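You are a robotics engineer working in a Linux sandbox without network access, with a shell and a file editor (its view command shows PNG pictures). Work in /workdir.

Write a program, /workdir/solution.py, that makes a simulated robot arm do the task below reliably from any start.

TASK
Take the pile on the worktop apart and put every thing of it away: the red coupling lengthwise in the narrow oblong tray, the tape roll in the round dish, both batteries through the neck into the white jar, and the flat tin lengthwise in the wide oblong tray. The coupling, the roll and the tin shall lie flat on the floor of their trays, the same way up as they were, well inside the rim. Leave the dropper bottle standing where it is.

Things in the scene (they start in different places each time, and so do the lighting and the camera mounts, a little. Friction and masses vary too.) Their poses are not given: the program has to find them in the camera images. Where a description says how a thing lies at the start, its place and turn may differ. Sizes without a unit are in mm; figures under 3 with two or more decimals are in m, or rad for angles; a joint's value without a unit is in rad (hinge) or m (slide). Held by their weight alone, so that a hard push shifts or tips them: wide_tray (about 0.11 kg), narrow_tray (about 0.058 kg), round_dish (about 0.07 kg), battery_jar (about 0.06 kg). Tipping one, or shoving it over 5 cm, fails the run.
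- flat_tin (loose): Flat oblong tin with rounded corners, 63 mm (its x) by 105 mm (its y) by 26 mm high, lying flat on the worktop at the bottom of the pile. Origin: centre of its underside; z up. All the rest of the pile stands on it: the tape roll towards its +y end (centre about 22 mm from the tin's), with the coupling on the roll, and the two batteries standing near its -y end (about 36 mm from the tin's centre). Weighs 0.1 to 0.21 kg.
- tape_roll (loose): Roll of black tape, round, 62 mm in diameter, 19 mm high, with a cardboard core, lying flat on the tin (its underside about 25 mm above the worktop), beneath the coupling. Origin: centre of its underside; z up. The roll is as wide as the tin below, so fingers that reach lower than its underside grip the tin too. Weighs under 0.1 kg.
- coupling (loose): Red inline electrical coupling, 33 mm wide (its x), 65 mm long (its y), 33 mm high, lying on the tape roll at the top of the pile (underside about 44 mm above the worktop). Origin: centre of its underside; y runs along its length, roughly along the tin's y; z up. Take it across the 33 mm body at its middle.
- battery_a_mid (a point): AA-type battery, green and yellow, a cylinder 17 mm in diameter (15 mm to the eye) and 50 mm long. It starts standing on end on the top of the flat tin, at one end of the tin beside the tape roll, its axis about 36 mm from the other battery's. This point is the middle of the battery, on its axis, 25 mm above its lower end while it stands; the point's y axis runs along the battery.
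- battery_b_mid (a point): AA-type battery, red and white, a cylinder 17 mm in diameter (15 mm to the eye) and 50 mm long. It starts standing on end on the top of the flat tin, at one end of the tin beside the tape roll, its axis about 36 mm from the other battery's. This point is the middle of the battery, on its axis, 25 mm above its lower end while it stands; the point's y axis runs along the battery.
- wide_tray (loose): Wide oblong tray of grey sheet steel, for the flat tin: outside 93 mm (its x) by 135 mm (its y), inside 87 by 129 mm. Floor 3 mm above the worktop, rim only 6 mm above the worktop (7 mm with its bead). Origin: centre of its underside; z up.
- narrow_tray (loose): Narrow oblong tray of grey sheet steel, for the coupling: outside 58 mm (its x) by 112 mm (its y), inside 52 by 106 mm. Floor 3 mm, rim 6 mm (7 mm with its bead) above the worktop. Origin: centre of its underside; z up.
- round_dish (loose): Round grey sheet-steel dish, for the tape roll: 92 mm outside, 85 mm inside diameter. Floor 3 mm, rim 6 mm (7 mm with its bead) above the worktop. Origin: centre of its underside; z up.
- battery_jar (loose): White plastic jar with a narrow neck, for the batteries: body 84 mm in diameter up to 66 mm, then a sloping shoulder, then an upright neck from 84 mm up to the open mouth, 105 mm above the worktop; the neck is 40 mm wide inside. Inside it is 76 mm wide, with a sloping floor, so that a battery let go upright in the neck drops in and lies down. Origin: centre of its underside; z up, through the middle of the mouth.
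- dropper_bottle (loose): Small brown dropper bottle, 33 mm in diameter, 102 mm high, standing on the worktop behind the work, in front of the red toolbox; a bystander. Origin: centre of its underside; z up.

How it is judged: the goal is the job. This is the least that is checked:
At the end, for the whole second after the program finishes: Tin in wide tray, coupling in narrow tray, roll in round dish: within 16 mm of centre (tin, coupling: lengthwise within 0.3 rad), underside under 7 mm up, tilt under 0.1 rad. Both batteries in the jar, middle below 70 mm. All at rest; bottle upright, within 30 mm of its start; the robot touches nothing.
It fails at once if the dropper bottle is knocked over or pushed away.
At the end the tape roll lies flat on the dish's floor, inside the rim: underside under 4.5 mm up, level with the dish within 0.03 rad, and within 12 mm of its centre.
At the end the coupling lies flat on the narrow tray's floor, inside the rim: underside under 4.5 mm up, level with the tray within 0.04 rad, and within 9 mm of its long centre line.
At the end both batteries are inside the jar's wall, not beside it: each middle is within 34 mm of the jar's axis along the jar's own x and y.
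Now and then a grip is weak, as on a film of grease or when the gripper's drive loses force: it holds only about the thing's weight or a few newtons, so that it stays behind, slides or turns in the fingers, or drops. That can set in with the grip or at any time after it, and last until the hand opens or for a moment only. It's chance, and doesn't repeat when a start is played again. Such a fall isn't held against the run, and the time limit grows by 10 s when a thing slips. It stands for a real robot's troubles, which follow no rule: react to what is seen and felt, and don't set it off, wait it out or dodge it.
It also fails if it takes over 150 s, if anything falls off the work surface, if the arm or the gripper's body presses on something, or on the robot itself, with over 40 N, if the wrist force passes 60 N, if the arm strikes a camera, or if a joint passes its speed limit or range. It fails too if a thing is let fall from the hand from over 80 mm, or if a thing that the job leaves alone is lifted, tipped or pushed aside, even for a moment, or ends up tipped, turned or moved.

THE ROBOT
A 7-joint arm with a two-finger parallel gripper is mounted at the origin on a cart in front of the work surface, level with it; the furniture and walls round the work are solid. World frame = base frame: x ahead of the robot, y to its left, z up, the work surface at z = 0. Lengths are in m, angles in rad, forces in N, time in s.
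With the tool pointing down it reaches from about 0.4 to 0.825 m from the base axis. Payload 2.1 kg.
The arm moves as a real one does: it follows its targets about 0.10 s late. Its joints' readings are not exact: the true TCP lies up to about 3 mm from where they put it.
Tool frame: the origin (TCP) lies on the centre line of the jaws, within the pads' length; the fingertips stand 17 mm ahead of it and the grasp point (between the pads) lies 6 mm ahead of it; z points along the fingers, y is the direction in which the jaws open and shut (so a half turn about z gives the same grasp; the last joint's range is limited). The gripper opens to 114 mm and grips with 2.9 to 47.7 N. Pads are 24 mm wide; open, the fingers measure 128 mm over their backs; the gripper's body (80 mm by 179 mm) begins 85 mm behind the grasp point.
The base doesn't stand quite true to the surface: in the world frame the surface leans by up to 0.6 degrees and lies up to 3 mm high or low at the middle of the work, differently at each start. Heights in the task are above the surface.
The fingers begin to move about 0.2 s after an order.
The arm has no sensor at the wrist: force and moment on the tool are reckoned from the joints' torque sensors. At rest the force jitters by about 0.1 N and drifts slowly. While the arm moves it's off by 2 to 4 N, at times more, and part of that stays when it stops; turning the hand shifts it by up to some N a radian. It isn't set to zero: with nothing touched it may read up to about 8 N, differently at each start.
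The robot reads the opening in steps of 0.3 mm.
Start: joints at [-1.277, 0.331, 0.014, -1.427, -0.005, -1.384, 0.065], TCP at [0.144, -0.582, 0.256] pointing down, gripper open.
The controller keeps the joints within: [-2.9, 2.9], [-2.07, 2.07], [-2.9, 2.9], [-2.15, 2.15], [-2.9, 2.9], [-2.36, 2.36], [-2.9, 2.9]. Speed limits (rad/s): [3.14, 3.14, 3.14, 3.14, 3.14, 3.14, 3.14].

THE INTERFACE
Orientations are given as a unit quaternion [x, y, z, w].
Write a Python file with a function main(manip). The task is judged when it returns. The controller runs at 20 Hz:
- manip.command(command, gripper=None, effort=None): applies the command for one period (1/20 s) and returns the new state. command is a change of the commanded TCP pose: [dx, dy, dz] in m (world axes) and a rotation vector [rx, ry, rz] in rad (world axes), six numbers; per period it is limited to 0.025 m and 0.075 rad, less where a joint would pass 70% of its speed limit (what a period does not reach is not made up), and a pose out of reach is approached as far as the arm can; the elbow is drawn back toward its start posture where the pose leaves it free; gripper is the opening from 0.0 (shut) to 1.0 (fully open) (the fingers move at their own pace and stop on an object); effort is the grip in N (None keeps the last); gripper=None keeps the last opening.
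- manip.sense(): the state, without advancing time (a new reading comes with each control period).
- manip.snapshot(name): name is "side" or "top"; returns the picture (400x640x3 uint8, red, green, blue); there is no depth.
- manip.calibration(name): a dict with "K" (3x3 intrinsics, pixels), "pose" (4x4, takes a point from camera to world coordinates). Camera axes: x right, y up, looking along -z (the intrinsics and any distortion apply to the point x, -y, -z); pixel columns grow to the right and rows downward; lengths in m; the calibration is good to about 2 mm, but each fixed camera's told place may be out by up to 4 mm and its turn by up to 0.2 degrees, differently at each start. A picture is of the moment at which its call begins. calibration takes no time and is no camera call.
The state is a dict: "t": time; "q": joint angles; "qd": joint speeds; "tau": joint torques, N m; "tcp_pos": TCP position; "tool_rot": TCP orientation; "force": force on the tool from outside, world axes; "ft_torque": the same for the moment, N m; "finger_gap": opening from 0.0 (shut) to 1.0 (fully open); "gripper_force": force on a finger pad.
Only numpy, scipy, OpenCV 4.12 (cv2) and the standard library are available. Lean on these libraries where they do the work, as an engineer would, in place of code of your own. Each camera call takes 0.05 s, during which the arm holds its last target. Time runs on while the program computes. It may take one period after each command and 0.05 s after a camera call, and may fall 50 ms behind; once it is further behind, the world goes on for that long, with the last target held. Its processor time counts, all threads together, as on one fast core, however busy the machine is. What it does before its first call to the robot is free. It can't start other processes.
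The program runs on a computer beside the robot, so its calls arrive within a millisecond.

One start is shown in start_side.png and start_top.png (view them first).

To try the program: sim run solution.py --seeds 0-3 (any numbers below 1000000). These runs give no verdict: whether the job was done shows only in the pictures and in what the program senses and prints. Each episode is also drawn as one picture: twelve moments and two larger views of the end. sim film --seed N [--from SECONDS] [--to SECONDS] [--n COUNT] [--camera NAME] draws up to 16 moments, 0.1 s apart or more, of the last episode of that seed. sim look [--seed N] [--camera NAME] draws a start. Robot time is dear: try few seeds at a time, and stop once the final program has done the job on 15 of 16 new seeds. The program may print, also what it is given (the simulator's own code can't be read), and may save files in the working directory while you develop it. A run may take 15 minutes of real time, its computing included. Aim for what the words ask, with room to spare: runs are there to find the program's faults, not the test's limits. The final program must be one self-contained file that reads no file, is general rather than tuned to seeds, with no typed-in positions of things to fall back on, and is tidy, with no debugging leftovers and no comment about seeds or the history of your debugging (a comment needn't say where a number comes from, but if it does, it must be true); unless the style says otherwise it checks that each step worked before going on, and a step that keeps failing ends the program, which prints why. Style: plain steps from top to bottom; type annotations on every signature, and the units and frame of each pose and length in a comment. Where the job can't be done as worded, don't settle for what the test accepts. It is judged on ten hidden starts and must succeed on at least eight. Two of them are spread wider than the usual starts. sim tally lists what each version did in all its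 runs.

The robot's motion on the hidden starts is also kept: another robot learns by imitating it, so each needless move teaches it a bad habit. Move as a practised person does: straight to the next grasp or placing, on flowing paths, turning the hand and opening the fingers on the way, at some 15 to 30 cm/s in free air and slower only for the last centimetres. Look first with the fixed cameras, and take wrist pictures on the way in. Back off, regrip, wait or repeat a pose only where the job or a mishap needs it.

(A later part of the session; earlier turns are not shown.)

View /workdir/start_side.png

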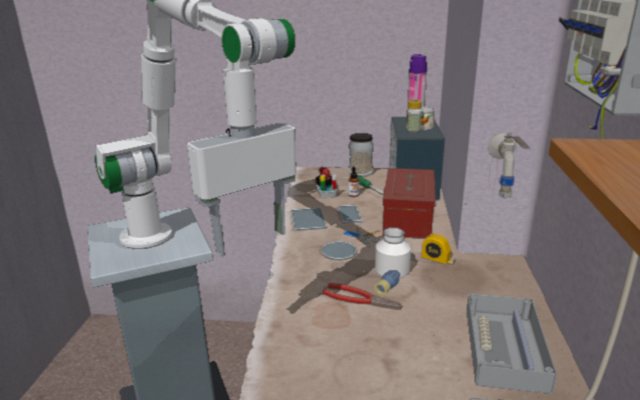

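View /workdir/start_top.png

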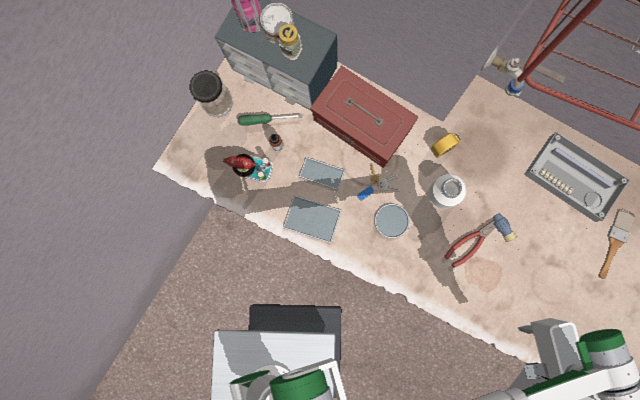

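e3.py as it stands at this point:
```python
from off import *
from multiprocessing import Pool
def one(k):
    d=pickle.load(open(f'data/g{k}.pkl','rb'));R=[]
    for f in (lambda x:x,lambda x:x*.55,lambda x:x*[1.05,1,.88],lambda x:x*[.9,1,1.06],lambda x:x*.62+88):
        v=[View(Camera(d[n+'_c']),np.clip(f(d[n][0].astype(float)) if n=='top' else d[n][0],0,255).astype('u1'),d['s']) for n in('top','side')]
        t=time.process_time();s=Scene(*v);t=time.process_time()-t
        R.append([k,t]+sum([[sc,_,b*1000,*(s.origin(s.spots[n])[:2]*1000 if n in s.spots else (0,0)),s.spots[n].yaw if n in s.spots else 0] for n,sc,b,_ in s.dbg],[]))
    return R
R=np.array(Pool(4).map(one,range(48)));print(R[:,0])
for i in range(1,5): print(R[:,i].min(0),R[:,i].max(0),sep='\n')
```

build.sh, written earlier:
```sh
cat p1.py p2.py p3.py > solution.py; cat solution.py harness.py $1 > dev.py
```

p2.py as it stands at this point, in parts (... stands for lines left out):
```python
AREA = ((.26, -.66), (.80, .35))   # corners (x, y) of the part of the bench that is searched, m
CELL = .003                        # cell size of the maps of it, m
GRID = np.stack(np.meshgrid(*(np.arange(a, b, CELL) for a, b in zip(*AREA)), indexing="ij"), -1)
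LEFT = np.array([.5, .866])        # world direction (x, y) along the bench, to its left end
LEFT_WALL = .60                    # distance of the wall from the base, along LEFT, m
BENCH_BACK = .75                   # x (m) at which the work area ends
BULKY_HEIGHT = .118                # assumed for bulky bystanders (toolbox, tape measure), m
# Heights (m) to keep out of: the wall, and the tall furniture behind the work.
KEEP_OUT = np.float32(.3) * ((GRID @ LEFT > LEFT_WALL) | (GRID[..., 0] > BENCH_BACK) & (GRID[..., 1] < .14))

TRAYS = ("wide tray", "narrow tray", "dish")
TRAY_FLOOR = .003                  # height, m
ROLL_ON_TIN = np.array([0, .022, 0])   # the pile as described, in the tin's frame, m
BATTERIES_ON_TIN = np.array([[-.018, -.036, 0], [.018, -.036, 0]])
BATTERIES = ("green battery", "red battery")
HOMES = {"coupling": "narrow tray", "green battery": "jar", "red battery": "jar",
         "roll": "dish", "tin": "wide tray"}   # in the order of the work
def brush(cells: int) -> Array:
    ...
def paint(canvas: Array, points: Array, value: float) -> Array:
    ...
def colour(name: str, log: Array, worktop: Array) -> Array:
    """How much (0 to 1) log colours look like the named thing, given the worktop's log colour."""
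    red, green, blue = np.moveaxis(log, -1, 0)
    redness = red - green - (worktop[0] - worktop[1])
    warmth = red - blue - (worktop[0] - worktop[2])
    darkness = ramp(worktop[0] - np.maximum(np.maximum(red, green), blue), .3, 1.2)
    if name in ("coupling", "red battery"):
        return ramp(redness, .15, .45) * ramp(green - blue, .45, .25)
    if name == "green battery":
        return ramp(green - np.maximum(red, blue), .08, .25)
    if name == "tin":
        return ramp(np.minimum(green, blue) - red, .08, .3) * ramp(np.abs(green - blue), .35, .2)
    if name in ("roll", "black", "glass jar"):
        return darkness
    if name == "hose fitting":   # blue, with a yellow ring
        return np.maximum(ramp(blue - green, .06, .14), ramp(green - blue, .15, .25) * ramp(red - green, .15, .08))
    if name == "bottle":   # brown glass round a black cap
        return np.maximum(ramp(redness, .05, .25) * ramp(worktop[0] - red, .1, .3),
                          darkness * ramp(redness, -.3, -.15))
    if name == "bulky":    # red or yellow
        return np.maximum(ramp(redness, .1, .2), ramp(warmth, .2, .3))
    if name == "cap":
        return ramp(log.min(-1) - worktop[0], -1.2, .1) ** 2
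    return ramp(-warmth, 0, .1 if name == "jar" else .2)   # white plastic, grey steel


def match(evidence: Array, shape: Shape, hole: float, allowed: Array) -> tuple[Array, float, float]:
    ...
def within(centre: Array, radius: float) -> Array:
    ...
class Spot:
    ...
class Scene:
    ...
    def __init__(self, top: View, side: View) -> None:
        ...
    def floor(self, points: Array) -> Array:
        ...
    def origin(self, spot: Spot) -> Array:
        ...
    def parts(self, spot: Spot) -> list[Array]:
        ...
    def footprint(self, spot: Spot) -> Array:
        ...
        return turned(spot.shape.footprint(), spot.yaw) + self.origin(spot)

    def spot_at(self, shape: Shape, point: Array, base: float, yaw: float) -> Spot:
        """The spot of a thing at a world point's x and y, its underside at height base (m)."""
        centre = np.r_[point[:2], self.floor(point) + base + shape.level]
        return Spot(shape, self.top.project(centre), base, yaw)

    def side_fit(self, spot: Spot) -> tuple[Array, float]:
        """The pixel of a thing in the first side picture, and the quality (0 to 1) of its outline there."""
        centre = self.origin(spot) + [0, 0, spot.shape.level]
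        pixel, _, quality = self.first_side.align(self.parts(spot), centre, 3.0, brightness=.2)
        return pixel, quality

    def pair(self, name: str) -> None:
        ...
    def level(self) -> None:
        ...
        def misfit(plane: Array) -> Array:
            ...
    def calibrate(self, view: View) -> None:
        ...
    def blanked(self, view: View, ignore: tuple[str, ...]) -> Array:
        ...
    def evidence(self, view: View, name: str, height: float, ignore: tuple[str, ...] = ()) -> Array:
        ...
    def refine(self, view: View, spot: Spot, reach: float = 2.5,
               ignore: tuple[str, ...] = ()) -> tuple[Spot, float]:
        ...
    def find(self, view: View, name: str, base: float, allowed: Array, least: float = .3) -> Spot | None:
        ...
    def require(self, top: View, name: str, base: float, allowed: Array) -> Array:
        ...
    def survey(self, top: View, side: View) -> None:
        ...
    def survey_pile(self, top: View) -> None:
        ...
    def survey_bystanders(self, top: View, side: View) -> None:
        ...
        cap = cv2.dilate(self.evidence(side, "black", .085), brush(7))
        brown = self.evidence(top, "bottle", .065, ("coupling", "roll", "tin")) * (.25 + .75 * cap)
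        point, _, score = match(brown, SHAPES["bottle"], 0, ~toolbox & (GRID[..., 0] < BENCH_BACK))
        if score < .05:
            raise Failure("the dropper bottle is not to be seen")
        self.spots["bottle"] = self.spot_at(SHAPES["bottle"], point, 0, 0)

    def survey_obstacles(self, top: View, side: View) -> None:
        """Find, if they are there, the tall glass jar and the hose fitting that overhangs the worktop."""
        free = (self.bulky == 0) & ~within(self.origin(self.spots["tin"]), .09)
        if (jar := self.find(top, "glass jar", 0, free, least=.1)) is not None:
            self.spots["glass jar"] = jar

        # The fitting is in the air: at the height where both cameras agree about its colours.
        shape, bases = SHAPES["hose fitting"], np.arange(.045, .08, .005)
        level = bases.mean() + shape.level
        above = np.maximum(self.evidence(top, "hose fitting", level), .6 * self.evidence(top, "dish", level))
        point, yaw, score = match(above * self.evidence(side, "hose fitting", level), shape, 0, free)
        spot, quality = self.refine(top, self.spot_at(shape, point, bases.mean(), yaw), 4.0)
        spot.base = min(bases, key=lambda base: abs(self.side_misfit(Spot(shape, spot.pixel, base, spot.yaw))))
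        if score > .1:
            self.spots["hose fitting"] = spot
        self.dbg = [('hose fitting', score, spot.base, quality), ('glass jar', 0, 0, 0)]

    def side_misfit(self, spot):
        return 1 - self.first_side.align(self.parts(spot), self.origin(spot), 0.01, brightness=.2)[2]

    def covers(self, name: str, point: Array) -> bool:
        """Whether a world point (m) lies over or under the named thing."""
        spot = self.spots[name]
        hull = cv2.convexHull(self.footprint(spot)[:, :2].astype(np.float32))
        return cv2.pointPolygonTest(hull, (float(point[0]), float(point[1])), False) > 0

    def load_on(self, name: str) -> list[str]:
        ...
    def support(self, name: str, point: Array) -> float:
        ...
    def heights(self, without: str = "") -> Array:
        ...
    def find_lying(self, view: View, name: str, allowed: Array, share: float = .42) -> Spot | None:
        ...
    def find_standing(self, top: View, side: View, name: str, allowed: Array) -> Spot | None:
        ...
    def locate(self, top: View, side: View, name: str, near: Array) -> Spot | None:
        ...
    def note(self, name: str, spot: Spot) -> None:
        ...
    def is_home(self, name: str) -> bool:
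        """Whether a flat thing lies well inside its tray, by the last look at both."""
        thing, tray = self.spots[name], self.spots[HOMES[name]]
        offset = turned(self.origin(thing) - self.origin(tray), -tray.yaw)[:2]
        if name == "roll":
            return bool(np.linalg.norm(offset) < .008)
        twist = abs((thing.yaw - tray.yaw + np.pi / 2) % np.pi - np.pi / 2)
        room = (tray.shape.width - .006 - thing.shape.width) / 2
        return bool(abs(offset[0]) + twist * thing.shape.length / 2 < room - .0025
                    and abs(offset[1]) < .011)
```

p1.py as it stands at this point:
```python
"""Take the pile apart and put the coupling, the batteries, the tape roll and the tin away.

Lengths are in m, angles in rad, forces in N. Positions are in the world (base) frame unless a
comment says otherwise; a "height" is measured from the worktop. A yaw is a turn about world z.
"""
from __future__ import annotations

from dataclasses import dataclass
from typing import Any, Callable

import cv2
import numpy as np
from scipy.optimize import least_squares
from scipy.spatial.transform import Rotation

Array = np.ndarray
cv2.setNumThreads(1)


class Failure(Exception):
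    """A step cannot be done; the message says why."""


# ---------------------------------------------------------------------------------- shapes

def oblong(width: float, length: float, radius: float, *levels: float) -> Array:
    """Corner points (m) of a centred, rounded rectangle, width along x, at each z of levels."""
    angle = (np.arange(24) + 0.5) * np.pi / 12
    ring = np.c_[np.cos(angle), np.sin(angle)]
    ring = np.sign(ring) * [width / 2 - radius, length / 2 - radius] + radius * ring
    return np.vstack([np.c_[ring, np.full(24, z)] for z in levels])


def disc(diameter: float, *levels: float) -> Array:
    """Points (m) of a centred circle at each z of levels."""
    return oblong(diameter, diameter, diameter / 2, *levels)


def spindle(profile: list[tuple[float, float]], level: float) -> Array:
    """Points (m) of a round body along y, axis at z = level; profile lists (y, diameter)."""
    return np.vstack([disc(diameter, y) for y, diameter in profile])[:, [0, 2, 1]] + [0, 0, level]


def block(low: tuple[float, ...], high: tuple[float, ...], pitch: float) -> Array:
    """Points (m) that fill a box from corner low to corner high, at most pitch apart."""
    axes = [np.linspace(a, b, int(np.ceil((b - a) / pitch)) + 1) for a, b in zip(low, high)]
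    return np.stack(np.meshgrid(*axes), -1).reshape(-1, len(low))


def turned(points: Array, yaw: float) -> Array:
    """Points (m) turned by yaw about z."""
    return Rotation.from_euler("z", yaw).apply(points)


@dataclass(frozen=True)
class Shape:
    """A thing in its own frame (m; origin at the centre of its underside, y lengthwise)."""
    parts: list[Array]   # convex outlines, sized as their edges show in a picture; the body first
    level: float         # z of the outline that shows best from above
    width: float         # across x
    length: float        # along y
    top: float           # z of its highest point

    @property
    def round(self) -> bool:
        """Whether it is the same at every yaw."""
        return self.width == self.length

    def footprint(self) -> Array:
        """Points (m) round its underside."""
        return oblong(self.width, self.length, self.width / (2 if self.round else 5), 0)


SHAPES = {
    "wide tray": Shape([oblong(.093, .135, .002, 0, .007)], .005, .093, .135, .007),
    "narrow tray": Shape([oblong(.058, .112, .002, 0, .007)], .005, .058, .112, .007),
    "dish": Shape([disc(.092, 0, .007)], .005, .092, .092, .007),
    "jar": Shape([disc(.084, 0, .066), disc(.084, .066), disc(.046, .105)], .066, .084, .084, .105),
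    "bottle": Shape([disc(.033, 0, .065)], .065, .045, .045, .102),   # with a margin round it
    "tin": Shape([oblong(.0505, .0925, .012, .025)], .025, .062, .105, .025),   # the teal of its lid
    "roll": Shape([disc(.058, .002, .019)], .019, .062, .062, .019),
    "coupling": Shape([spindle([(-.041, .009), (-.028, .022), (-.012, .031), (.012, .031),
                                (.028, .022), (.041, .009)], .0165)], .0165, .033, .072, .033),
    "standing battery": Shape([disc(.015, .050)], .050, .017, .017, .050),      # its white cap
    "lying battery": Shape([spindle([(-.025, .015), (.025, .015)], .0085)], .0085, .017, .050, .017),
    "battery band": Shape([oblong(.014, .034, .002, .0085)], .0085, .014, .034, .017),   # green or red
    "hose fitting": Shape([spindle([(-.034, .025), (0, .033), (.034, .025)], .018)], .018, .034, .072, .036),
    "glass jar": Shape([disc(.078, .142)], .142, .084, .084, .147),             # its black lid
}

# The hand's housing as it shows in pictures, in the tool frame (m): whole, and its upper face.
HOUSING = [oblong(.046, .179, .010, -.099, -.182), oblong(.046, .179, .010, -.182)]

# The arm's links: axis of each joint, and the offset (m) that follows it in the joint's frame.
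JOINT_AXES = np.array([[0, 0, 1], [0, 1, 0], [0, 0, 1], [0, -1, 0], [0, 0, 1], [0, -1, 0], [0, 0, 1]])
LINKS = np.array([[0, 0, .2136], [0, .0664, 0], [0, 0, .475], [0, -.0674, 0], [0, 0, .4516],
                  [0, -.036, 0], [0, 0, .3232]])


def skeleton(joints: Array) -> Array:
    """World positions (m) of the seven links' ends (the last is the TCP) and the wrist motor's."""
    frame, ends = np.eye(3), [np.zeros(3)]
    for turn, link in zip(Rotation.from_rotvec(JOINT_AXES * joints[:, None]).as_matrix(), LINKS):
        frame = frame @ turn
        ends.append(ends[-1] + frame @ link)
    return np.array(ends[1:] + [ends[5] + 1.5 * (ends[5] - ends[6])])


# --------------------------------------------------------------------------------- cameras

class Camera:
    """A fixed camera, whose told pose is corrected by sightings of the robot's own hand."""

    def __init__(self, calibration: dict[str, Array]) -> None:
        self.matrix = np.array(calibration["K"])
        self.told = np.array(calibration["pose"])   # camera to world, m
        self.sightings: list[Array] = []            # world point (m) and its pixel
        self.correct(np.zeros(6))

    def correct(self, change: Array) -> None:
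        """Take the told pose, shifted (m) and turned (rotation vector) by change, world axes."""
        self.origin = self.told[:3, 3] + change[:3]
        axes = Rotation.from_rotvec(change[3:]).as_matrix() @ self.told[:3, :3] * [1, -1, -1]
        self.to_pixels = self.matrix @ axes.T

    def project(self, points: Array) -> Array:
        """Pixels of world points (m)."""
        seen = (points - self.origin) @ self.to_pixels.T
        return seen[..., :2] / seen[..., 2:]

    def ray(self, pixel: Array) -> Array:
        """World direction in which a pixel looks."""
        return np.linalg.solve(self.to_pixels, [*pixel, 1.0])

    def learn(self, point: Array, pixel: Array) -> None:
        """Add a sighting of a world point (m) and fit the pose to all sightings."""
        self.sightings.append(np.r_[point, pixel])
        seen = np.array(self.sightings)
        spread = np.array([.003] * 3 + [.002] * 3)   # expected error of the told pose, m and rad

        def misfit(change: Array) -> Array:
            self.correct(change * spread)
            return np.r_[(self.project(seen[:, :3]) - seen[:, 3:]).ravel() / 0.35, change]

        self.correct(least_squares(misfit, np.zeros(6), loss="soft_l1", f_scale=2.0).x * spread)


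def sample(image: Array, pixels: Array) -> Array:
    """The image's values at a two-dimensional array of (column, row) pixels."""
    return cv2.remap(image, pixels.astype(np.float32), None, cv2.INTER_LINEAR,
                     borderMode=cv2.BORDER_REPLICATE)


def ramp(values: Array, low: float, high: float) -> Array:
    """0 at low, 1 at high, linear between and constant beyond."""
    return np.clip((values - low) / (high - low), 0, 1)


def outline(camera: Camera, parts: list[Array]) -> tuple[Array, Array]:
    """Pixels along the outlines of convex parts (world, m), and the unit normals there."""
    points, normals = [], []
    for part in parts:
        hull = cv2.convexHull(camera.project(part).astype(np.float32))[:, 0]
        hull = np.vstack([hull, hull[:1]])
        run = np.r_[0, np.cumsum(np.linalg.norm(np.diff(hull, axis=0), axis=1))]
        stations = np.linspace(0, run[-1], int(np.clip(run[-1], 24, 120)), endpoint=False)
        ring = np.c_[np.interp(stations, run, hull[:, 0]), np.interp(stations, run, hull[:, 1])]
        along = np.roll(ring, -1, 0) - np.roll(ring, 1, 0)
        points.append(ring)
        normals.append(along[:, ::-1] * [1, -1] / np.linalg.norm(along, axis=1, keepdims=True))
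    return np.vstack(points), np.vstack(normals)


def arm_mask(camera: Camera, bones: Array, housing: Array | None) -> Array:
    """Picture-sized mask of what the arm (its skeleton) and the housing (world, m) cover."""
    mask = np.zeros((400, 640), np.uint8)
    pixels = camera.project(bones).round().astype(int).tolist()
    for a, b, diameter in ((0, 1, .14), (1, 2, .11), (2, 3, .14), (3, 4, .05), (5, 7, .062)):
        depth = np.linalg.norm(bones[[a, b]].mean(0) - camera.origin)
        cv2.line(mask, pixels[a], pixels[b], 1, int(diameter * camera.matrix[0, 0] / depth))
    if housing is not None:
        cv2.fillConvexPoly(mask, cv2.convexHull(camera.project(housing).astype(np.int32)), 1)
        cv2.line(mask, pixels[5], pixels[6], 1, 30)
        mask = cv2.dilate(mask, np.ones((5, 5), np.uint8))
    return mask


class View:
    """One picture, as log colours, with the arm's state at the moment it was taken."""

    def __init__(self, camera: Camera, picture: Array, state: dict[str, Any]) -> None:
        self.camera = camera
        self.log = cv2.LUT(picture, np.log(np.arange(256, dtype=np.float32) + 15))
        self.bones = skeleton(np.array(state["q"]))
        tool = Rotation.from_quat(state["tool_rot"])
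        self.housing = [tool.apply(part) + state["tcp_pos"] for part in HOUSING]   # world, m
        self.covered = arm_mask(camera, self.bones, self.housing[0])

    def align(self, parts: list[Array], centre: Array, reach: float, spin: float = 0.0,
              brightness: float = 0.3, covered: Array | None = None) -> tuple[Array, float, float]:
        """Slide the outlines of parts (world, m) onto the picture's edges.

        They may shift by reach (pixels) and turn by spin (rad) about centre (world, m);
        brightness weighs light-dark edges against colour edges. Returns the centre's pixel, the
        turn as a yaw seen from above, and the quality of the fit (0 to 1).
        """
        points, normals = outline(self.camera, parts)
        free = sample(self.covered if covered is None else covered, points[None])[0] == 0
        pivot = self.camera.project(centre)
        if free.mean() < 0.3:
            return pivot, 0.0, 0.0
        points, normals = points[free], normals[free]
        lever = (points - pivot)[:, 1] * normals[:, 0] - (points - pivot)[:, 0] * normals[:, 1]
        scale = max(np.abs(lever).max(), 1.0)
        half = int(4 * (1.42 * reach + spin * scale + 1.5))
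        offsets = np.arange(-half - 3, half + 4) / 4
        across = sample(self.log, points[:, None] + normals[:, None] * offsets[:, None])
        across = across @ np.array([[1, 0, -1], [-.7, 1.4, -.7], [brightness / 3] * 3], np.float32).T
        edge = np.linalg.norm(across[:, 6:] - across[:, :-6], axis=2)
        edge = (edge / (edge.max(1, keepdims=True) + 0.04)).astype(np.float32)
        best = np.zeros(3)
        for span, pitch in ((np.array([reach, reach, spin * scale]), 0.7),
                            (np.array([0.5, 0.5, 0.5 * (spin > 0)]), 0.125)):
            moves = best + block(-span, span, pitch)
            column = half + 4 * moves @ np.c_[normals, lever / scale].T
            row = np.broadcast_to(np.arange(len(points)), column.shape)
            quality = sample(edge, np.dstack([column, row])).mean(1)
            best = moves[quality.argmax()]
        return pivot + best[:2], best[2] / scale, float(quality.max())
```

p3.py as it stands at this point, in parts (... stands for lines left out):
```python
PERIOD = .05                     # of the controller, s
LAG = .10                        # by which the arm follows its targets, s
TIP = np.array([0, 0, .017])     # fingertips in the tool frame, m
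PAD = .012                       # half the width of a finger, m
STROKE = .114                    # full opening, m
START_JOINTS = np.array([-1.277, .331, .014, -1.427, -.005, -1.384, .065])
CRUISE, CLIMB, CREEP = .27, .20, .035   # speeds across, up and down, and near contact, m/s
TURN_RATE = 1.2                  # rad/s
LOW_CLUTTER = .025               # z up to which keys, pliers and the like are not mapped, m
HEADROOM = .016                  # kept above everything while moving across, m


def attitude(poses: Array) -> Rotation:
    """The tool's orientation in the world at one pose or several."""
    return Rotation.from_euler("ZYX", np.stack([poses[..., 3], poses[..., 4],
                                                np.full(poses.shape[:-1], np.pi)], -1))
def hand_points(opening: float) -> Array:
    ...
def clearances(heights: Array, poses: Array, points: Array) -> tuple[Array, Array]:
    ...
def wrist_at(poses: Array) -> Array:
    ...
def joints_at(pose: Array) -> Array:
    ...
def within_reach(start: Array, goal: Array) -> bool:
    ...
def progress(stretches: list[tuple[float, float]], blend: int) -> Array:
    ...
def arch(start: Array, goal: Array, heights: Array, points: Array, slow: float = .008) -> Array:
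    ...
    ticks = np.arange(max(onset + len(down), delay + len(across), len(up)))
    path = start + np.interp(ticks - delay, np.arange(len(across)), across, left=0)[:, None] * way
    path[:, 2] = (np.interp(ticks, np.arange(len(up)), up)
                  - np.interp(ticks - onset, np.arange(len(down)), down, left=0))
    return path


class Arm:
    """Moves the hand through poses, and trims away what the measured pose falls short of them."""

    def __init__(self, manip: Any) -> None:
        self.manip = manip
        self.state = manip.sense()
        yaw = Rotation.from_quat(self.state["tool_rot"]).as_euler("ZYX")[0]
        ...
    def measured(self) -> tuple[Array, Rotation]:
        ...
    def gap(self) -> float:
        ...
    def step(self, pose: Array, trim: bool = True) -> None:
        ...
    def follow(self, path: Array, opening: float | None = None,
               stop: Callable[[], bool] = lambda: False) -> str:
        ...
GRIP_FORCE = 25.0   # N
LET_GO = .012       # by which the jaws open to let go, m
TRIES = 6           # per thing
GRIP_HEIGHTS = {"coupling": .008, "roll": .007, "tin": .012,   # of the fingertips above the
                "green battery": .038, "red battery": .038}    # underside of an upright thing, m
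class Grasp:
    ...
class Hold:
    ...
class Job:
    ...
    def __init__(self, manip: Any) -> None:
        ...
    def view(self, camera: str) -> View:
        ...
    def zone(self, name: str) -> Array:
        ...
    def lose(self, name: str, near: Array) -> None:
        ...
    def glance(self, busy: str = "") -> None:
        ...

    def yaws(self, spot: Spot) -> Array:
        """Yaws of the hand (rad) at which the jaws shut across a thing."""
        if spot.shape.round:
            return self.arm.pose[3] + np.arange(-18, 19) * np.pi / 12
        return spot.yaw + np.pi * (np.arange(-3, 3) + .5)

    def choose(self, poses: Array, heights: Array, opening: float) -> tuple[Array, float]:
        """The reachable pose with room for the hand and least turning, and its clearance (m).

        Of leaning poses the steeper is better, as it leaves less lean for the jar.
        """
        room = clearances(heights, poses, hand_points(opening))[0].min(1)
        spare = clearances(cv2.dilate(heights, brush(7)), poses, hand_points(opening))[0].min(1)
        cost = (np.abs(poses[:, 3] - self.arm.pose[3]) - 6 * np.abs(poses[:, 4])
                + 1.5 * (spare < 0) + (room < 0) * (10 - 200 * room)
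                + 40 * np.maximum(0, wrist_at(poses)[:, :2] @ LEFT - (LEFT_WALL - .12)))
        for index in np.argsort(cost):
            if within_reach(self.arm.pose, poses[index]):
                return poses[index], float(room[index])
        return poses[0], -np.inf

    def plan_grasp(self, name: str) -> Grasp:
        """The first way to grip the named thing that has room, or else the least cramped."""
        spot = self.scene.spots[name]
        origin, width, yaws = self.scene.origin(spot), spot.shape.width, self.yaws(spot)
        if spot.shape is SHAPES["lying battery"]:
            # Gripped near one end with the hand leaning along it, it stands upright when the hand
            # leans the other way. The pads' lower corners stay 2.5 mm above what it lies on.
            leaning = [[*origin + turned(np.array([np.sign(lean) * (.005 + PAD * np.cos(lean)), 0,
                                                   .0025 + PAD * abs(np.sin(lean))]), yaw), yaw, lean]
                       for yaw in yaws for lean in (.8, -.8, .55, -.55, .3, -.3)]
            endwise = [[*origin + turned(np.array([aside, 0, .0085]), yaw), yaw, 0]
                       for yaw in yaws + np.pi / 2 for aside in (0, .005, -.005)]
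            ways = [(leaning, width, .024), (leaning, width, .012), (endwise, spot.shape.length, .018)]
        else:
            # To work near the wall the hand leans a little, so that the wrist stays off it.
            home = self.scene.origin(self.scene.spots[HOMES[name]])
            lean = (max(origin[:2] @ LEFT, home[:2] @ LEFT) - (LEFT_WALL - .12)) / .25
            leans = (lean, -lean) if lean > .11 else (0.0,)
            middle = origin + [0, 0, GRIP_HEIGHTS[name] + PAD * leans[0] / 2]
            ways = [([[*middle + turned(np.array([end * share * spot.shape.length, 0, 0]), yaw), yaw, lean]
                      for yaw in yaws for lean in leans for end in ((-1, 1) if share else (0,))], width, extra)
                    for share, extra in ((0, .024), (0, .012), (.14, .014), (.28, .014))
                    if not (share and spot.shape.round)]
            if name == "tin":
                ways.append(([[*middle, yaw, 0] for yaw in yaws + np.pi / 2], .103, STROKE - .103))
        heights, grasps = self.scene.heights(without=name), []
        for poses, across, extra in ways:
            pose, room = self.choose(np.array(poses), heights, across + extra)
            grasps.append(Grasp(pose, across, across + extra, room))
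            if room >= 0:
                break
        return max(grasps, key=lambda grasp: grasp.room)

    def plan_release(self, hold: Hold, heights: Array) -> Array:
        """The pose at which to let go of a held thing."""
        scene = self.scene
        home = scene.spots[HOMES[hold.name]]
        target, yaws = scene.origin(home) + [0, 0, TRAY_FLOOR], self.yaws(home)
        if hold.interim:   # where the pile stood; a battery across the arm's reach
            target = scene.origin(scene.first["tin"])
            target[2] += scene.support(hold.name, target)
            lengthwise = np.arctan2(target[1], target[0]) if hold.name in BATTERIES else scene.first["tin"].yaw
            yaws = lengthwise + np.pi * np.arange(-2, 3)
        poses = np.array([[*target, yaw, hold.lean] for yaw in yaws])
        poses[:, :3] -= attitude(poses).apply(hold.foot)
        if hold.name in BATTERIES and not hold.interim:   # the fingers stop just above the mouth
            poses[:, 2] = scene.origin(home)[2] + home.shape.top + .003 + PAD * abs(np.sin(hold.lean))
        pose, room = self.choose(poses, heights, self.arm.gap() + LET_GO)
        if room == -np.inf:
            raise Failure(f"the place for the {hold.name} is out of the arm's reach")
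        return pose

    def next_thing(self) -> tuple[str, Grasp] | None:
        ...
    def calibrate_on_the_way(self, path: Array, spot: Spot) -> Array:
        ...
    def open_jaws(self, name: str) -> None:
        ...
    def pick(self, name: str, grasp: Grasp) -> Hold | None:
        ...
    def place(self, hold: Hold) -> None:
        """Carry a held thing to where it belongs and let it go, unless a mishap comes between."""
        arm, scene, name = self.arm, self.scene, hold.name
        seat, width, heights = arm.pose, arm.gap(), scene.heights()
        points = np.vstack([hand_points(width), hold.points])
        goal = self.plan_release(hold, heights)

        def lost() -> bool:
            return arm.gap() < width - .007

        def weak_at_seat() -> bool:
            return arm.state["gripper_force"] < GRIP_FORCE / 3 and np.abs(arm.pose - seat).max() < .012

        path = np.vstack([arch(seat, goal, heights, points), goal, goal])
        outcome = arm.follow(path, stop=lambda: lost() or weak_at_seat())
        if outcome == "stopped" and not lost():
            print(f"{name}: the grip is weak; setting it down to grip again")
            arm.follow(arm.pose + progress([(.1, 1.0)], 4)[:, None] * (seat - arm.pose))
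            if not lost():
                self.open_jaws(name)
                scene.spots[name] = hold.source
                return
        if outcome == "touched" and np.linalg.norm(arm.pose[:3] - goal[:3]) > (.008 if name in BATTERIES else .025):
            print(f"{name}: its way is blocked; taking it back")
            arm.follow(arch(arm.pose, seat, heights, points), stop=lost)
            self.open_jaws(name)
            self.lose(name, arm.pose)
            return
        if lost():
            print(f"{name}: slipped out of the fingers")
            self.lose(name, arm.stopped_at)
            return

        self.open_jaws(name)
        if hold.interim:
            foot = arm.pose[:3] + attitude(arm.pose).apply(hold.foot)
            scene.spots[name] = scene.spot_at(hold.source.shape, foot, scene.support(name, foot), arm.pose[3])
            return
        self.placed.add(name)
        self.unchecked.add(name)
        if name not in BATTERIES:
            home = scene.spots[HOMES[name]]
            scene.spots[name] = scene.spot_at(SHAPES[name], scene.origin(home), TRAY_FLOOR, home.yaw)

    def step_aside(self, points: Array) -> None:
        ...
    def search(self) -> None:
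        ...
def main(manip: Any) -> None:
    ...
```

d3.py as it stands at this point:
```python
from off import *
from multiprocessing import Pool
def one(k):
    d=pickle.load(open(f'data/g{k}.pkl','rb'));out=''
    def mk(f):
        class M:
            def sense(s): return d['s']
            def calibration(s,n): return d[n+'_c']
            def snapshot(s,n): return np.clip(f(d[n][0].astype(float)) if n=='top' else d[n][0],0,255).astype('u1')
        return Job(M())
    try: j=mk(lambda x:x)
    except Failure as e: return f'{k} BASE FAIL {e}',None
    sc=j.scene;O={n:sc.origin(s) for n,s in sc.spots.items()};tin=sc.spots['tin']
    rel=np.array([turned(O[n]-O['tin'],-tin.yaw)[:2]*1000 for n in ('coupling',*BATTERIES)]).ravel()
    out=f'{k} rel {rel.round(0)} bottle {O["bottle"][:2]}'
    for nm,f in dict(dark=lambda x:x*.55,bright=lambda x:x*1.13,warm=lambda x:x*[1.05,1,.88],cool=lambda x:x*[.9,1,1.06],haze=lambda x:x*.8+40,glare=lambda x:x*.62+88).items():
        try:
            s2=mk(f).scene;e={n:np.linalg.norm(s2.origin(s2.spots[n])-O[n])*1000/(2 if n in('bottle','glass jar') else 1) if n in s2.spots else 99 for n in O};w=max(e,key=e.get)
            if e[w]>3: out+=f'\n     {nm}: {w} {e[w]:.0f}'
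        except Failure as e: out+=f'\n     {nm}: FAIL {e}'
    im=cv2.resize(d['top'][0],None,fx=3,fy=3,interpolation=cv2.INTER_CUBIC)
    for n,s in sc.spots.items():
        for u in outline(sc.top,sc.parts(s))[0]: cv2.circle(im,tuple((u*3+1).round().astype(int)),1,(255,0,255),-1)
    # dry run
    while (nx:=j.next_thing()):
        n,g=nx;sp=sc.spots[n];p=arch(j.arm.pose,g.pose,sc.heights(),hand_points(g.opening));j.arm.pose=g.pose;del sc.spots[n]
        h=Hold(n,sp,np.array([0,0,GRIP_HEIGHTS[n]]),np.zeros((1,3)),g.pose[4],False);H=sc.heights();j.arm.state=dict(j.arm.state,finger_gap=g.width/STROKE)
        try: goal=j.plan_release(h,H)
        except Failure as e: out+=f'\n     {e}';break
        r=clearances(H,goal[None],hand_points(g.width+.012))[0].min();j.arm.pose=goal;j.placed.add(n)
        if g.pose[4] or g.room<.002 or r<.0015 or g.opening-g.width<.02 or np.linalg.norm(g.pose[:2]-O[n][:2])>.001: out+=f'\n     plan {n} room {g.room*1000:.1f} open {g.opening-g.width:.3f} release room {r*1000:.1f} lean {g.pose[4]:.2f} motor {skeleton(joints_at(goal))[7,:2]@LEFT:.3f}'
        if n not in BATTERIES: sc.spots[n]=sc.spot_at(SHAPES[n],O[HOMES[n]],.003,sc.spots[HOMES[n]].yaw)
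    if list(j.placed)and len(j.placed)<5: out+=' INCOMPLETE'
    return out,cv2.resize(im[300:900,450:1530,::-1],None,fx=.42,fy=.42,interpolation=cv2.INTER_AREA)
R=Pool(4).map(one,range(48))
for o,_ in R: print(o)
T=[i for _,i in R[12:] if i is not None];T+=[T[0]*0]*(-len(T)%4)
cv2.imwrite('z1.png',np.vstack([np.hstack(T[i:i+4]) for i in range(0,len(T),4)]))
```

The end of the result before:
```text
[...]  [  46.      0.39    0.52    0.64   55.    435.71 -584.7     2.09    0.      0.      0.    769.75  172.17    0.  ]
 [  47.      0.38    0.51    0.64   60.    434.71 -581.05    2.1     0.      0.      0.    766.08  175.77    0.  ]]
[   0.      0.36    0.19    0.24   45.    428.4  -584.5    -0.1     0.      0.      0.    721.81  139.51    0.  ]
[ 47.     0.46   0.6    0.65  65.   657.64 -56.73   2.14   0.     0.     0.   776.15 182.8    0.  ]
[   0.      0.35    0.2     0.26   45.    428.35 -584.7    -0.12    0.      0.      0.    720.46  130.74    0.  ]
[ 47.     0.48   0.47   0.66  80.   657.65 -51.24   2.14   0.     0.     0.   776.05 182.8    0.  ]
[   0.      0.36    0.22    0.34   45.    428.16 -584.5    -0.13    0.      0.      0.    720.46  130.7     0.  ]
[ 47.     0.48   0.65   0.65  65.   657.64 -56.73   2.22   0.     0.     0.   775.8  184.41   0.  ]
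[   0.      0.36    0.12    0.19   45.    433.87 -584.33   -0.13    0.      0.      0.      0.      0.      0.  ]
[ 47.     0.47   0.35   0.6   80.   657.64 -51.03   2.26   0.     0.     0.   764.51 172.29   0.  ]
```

```bash
cd /workdir && python - <<'E'
def rep(s,a,b):
    assert s.count(a)==1,(a,s.count(a));return s.replace(a,b)
s=open('p2.py').read()
s=rep(s,'''    if name in ("roll", "black", "glass jar"):
        return darkness
''','''    if name in ("roll", "black"):
        return darkness
    if name == "glass jar":      # its black lid, not its brown contents
        return darkness * ramp(warmth, .08, 0)
''')
s=rep(s,'''    if name == "hose fitting":   # blue, with a yellow ring
        return np.maximum(ramp(blue - green, .06, .14), ramp(green - blue, .15, .25) * ramp(red - green, .15, .08))
''','''    yellow = ramp(green - blue, .15, .25) * ramp(red - green, .15, .08)
    if name == "hose fitting":   # blue, with a yellow ring; glare greys it from above
        return np.maximum(ramp(-warmth, .05, .25), yellow)
    if name == "blue":
        return np.maximum(ramp(blue - green, .06, .14), yellow)
''')
a=s.index('    def survey_obstacles');b=s.index('    def covers(self')
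s=s[:a]+'''    def survey_obstacles(self, top: View, side: View) -> None:
        """Find, if they are there, the tall glass jar and the hose fitting that overhangs the worktop."""
        free = (self.bulky == 0) & ~within(self.origin(self.spots["tin"]), .09)
        if (jar := self.find(top, "glass jar", 0, free, least=.1)) is not None:
            self.spots["glass jar"] = jar
        bases = np.arange(.04, .08, .005)
        beside = self.evidence(side, "blue", bases.mean() + SHAPES["hose fitting"].level)
        if (spot := self.find(top, "hose fitting", bases.mean(), free & (beside > .3), least=.1)) is not None:
            self.spots["hose fitting"] = max((replace(spot, base=base) for base in bases),
                                             key=lambda spot: self.side_fit(spot, .5)[1])
        self.dbg = [('hose fitting', 0, self.spots.get('hose fitting',self.spots['tin']).base, 0), ('glass jar', 0, 0, 0)]

'''+s[b:]
s=rep(s,'def side_fit(self, spot: Spot)','def side_fit(self, spot: Spot, reach: float = 3.0)')
s=rep(s,'centre, 3.0, brightness=.2)','centre, reach, brightness=.2)')
open('p2.py','w').write(s)
s=open('p1.py').read()
s=rep(s,'import dataclass\n','import dataclass, replace\n')
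open('p1.py','w').write(s)
E
sh build.sh; cat >> e3.py <<'E'
bad=(np.abs(R[...,5:7]-[435,-580]).max(-1)>11)|(np.abs(R[...,11:13]-[768,177]).max(-1)>11)
for k,i in zip(*np.nonzero(bad)): print(i,R[k,i])
print(np.bincount((R[:,0,4]/5).round().astype(int)))
E
python e3.py | tail -n +57
```

```text
4 [   0.      0.36    0.      0.     55.    449.79 -572.33    2.08    0.      0.      0.      0.      0.      0.  ]
4 [   1.      0.37    0.      0.     40.    446.95 -570.93    2.12    0.      0.      0.      0.      0.      0.  ]
4 [   2.      0.37    0.      0.     55.    450.7  -570.51    2.1     0.      0.      0.      0.      0.      0.  ]
4 [3.   0.66 0.   0.   0.   0.   0.   0.   0.   0.   0.   0.   0.   0.  ]
4 [   4.      0.36    0.      0.     45.    442.87 -572.42    2.22    0.      0.      0.      0.      0.      0.  ]
4 [   6.      0.74    0.      0.     60.    437.76 -580.86    2.08    0.      0.      0.      0.      0.      0.  ]
2 [   7.      0.4     0.      0.     55.    436.73 -578.9     2.11    0.      0.      0.    727.11  146.55    0.  ]
4 [   7.      0.36    0.      0.     55.    449.65 -571.16    2.09    0.      0.      0.      0.      0.      0.  ]
4 [   8.      0.47    0.      0.     50.    434.22 -582.08    2.13    0.      0.      0.      0.      0.      0.  ]
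4 [   9.      0.39    0.      0.     60.    440.34 -576.05    2.08    0.      0.      0.      0.      0.      0.  ]
4 [  10.      0.38    0.      0.     55.    448.8  -570.38    2.05    0.      0.      0.      0.      0.      0.  ]
4 [  11.      0.36    0.      0.     55.    442.41 -572.06    2.08    0.      0.      0.      0.      0.      0.  ]
4 [  12.      0.49    0.      0.     60.    434.07 -583.63    2.12    0.      0.      0.      0.      0.      0.  ]
4 [  13.      0.4     0.      0.     50.    436.52 -579.95    2.07    0.      0.      0.      0.      0.      0.  ]
4 [  14.      0.45    0.      0.     40.    440.41 -580.82    2.12    0.      0.      0.      0.      0.      0.  ]
4 [  15.      0.39    0.      0.     55.    448.57 -561.76    2.09    0.      0.      0.      0.      0.      0.  ]
4 [  16.      0.38    0.      0.     50.    444.19 -571.2     2.19    0.      0.      0.      0.      0.      0.  ]
2 [  17.      0.36    0.      0.     50.    450.67 -567.16    2.08    0.      0.      0.    774.43  183.29    0.  ]
3 [  17.      0.36    0.      0.     50.    451.09 -567.46    2.05    0.      0.      0.    775.01  183.37    0.  ]
4 [  17.      0.35    0.      0.     50.    450.91 -567.26    2.07    0.      0.      0.      0.      0.      0.  ]
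4 [  18.      0.47    0.      0.     50.    431.8  -581.83    2.11    0.      0.      0.      0.      0.      0.  ]
4 [  20.      0.38    0.      0.     55.    447.69 -574.89    2.15    0.      0.      0.      0.      0.      0.  ]
4 [  21.      0.38    0.      0.     65.    445.01 -576.31    2.12    0.      0.      0.      0.      0.      0.  ]
4 [  22.      0.39    0.      0.     50.    441.66 -574.58    2.09    0.      0.      0.      0.      0.      0.  ]
4 [  23.      0.4     0.      0.     60.    446.75 -574.53    2.07    0.      0.      0.      0.      0.      0.  ]
4 [  24.      0.39    0.      0.     50.    449.43 -569.29    2.07    0.      0.      0.      0.      0.      0.  ]
4 [  25.      0.51    0.      0.     60.    439.19 -576.23    2.09    0.      0.      0.      0.      0.      0.  ]
4 [  26.      0.39    0.      0.     60.    440.94 -572.89    2.09    0.      0.      0.      0.      0.      0.  ]
4 [  28.      0.4     0.      0.     55.    432.55 -577.07    2.11    0.      0.      0.      0.      0.      0.  ]
4 [  29.      0.37    0.      0.     50.    432.   -578.76    2.1     0.      0.      0.      0.      0.      0.  ]
4 [  30.      0.36    0.      0.     45.    445.08 -573.4     2.07    0.      0.      0.      0.      0.      0.  ]
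3 [  31.      0.38    0.      0.     50.    449.37 -568.89    2.11    0.      0.      0.    772.48  180.93    0.  ]
4 [  31.      0.4     0.      0.     50.    449.42 -568.54    2.12    0.      0.      0.      0.      0.      0.  ]
4 [  32.      0.44    0.      0.     55.    446.49 -574.76    2.23    0.      0.      0.      0.      0.      0.  ]
4 [  33.      0.34    0.      0.     55.    444.09 -573.87    2.22    0.      0.      0.      0.      0.      0.  ]
4 [  34.      0.4     0.      0.     50.    431.34 -582.94    2.11    0.      0.      0.      0.      0.      0.  ]
4 [  35.      0.4     0.      0.     50.    439.56 -577.14    2.11    0.      0.      0.      0.      0.      0.  ]
4 [  36.      0.43    0.      0.     55.    440.71 -578.48    2.1     0.      0.      0.      0.      0.      0.  ]
4 [  37.      0.37    0.      0.     45.    652.64 -444.36    0.49    0.      0.      0.      0.      0.      0.  ]
4 [  38.      0.39    0.      0.     60.    450.5  -573.85    2.      0.      0.      0.      0.      0.      0.  ]
4 [  39.      0.4     0.      0.     50.    447.89 -572.04    2.04    0.      0.      0.      0.      0.      0.  ]
4 [  40.      0.46    0.      0.     50.    435.27 -580.79    2.12    0.      0.      0.      0.      0.      0.  ]
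4 [  41.      0.4     0.      0.     55.    445.73 -572.55    2.21    0.      0.      0.      0.      0.      0.  ]
4 [  42.      0.49    0.      0.     50.    436.89 -577.02    2.09    0.      0.      0.      0.      0.      0.  ]
4 [  43.      0.38    0.      0.     50.    449.12 -573.63    2.11    0.      0.      0.      0.      0.      0.  ]
4 [  44.      0.46    0.      0.     65.    437.89 -580.41    2.12    0.      0.      0.      0.      0.      0.  ]
4 [  45.      0.36    0.      0.     45.    451.59 -573.51    2.06    0.      0.      0.      0.      0.      0.  ]
4 [  46.      0.38    0.      0.     55.    436.05 -584.48    2.08    0.      0.      0.      0.      0.      0.  ]
4 [  47.      0.43    0.      0.     60.    447.22 -573.85    2.08    0.      0.      0.      0.      0.      0.  ]
[ 0  0  0  0  0  0  0  0  1  3 18 15  9  2]
```

```bash
cd /workdir && python - <<'E'
def rep(s,a,b):
    assert s.count(a)==1,(a,s.count(a));return s.replace(a,b)
s=open('p2.py').read()
a=s.index('    def survey_obstacles');b=s.index('    def covers(self')
s=s[:a]+'''    def survey_obstacles(self, top: View, side: View) -> None:
        """Find, if they are there, the tall glass jar and the hose fitting that hangs over the worktop."""
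        free = (self.bulky == 0) & ~within(self.origin(self.spots["tin"]), .09)
        blue = self.evidence(side, "blue", OVERHANG + SHAPES["hose fitting"].level) > .3
        for name, base, allowed in (("glass jar", 0.0, free), ("hose fitting", OVERHANG, free & blue)):
            if (spot := self.find(top, name, base, allowed, least=.1)) is not None:
                self.spots[name] = spot

'''+s[b:]
s=rep(s,'def side_fit(self, spot: Spot, reach: float = 3.0)','def side_fit(self, spot: Spot)')
s=rep(s,'centre, reach, brightness=.2)','centre, 3.0, brightness=.2)')
s=rep(s,'''# Heights (m) to keep out of''','''OVERHANG = .058                    # free height under the hanging hose fitting, m
# Heights (m) to keep out of''')
s=rep(s,'''        room = (tray.shape.width - .006 - thing.shape.width) / 2
        return bool(abs(offset[0]) + twist * thing.shape.length / 2 < room - .0025
                    and abs(offset[1]) < .011)''','''        across = (tray.shape.width - thing.shape.width) / 2 - .0055   # wall and a margin taken off
        along = (tray.shape.length - thing.shape.length) / 2 - .0055
        return bool(abs(offset[0]) + twist * thing.shape.length / 2 < across
                    and abs(offset[1]) < along and np.linalg.norm(offset) < .0135)''')
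open('p2.py','w').write(s)
s=open('p1.py').read()
s=rep(s,'import dataclass, replace\n','import dataclass\n')
open('p1.py','w').write(s)

s=open('p3.py').read()
s=rep(s,'''class Arm:''','''def slide_in(pose: Array, heights: Array, points: Array) -> Array:
    """Poses, one per period, by which the hand slides in low to a pose under an overhang.

    They start at the nearest place where its points (see hand_points) can come straight down. If
    there is nothing overhead, or no such place, there is only the pose itself.
    """
    above = pose + [0, 0, SLIDE_HEIGHT, 0, 0]
    if clearances(heights, above[None], points)[0].min() > -OVERHANG / 2:
        return pose[None]
    shifts = block((-.06, -.06), (.06, .06), .008)
    doors = above + np.pad(shifts[np.argsort(np.hypot(*shifts.T))], ((0, 0), (0, 3)))
    doors = doors[clearances(cv2.dilate(heights, brush(3)), doors, points)[0].min(1) > 0]
    if len(doors) == 0:
        return pose[None]
    across = doors[0] + progress([(np.linalg.norm(above - doors[0]), .08)], 5)[:, None] * (above - doors[0])
    down = above + progress([(SLIDE_HEIGHT, CREEP)], 5)[:, None] * (pose - above)
    return joined(np.vstack([doors[0], across]), down)


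def joined(first: Array, second: Array) -> Array:
    """Two paths as one; the second, which starts where the first ends, sets off a little early."""
    if len(first) == 1 or len(second) == 1:
        return max(first, second, key=len)
    path = np.vstack([first, np.tile(first[-1], (len(second) - 4, 1))])
    path[-len(second):] += second - first[-1]
    return path


class Arm:''')
s=rep(s,'''HEADROOM = .016 ''','''SLIDE_HEIGHT = .012              # above its place, at which a thing slides in under an overhang, m
HEADROOM = .016 ''')
s=rep(s,'''

@dataclass
class Grasp:''','''# How far a thing may be set off its tray's middle if the hand needs room: across, along (m), twist (rad).
SLACK = {"coupling": (.003, .010, .06), "roll": (.003, .003, 0), "tin": (.003, .005, .04)}


@dataclass
class Grasp:''')
a=s.index('    def choose(');b=s.index('    def plan_grasp')
s=s[:a]+'''    def choose(self, poses: Array, heights: Array, opening: float,
               penalty: Array | float = 0.0) -> tuple[Array, float]:
        """The reachable pose with room for the hand and least turning, and its clearance (m).

        Of leaning poses the steeper is better, as it leaves less lean for the jar. A penalty
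        counts like so many rad of turning.
        """
        maps = [heights, cv2.dilate(heights, brush(7)), *(cv2.erode(heights, brush(n)) for n in (3, 5, 7))]
        room, spare, *deeper = clearances(np.dstack(maps), poses, hand_points(opening))[0].min(2)
        cost = (penalty + np.abs(poses[:, 3] - self.arm.pose[3]) - 6 * np.abs(poses[:, 4])
                + 1.5 * (spare < 0) + (room < 0) * (10 - 200 * room) + 5 * np.less(deeper, 0).sum(0)
                + 40 * np.maximum(0, wrist_at(poses)[:, :2] @ LEFT - (LEFT_WALL - .12)))
        for index in np.argsort(cost):
            if within_reach(self.arm.pose, poses[index]):
                return poses[index], float(room[index])
        return poses[0], -np.inf

'''+s[b:]
s=rep(s,'''room, spare, *deeper = clearances(np.dstack(maps), poses, hand_points(opening))[0].min(2)''','''room, spare, *deeper = (clearances(each, poses, hand_points(opening))[0].min(1) for each in maps)''')
s=rep(s,'''        pose, room = self.choose(poses, heights, self.arm.gap() + LET_GO)
''','''        opening = self.arm.gap() + LET_GO
        pose, room = self.choose(poses, heights, opening)
        if room < 0 and hold.name in SLACK:
            shares = block((-1, -1, -1), (1, 1, 1), 1)
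            nudges = shares * SLACK[hold.name]
            nudges = np.c_[turned(nudges * [1, 1, 0], home.yaw), nudges[:, 2], 0 * nudges[:, 2]]
            poses = poses[np.argsort(np.abs(poses[:, 3] - pose[3]))[:8]]
            pose, room = self.choose(np.vstack(poses[:, None] + nudges), heights, opening,
                                     np.tile(np.abs(shares).sum(1), len(poses)))
''')
s=rep(s,'''        path = np.vstack([arch(seat, goal, heights, points), goal, goal])
''','''        out, into = slide_in(seat, heights, points)[::-1], slide_in(goal, heights, points)
        over = arch(out[-1], into[0], heights, points, slow=.008 if len(into) == 1 else .002)
        path = np.vstack([joined(joined(out, over), into), goal, goal])
''')
s=rep(s,'''            arm.follow(arch(arm.pose, seat, heights, points), stop=lost)
''','''            arm.follow(joined(arch(arm.pose, out[-1], heights, points), out[::-1]), stop=lost)
''')
open('p3.py','w').write(s)
s=open('d3.py').read()
s=rep(s,"h=Hold(n,sp,np.array([0,0,GRIP_HEIGHTS[n]]),np.zeros((1,3)),g.pose[4],False)","tool=attitude(g.pose);shp=sp.shape;ce=tool.inv().apply(O[n]+[0,0,shp.top/2]-g.pose[:3])*[1,0,1];sz=np.array([shp.length,shp.width,shp.top])/2;fl=Rotation.from_euler('YX',[g.pose[4],np.pi]).inv();h=Hold(n,sp,ce+fl.apply([0,0,-shp.top/2]),ce+fl.apply(block(-sz,sz,.012)),g.pose[4],False)")
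s=rep(s,"        if g.pose[4] or","        pts=np.vstack([hand_points(g.width),h.points]);a,b=slide_in(g.pose,H,pts),slide_in(goal,H,pts);ft=turned(goal[:3]+attitude(goal).apply(h.foot)-O[HOMES[n]],-sc.spots[HOMES[n]].yaw)[:2]*1000\n        if len(a)+len(b)>2 or np.abs(ft).max()>.5: out+=f'\\n     slide {n} out {(a[0]-a[-1])[:2]*1000} in {(b[0]-b[-1])[:2]*1000} off {ft} {(goal[3]-sc.spots[HOMES[n]].yaw)%np.pi-np.pi/2:.2f}'\n        if g.pose[4] or")
s=rep(s,"for nm,f in dict(","for nm,f in {}.items() if len(sys.argv)>1 else dict(")
s=rep(s,"out=f'{k} rel {rel.round(0)} bottle {O[\"bottle\"][:2]}'","out=''")
s=rep(s,"for o,_ in R: print(o)","for k,(o,_) in enumerate(R):\n    if o: print(k,o)")
open('d3.py','w').write(s)
E
sh build.sh; python d3.py q
```

```text
5 
     slide tin out [0. 0.] in [-4. 12.] off [0. 0.] 0.00
7 
     slide roll out [0. 0.] in [-4. 20.] off [0. 0.] 0.00
16 
     slide tin out [0. 0.] in [-20.  28.] off [0. 0.] 0.00
17 
     slide coupling out [0. 0.] in [-4. 44.] off [-3. 10.] -0.06
     plan coupling room 8.0 open 0.024 release room -36.8 lean 0.00 motor -0.148
20 
     plan green battery room 19.8 open 0.024 release room 3.0 lean 0.14 motor 0.535
     plan red battery room 18.2 open 0.024 release room 3.0 lean 0.14 motor 0.535
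24 
     plan tin room 12.0 open 0.014 release room 8.0 lean 0.00 motor 0.280
29 
     plan tin room 12.0 open 0.012 release room 8.0 lean 0.00 motor 0.478
30 
     plan green battery room 20.1 open 0.024 release room 3.0 lean -0.18 motor 0.528
     plan red battery room 36.9 open 0.024 release room 3.0 lean 0.18 motor 0.531
32 
     slide tin out [0. 0.] in [-12.  12.] off [0. 0.] 0.00
34 
     slide coupling out [0. 0.] in [12. 20.] off [0. 0.] 0.00
44 
     slide coupling out [0. 0.] in [0. 0.] off [-3. -0.] 0.06
     plan coupling room 7.3 open 0.024 release room -29.3 lean -0.12 motor 0.547
     plan tin room 12.0 open 0.012 release room 7.0 lean 0.00 motor -0.022
45 
     plan green battery room 18.4 open 0.024 release room 3.0 lean 0.20 motor 0.525
     plan red battery room 17.8 open 0.024 release room 3.0 lean 0.20 motor 0.525
46 
     plan green battery room 19.7 open 0.024 release room 3.0 lean 0.12 motor 0.537
     plan red battery room 21.1 open 0.024 release room 3.0 lean 0.12 motor 0.537
47 
     plan green battery room 18.2 open 0.024 release room 3.0 lean 0.14 motor 0.534
     plan red battery room 38.8 open 0.024 release room 3.0 lean 0.14 motor 0.534
```

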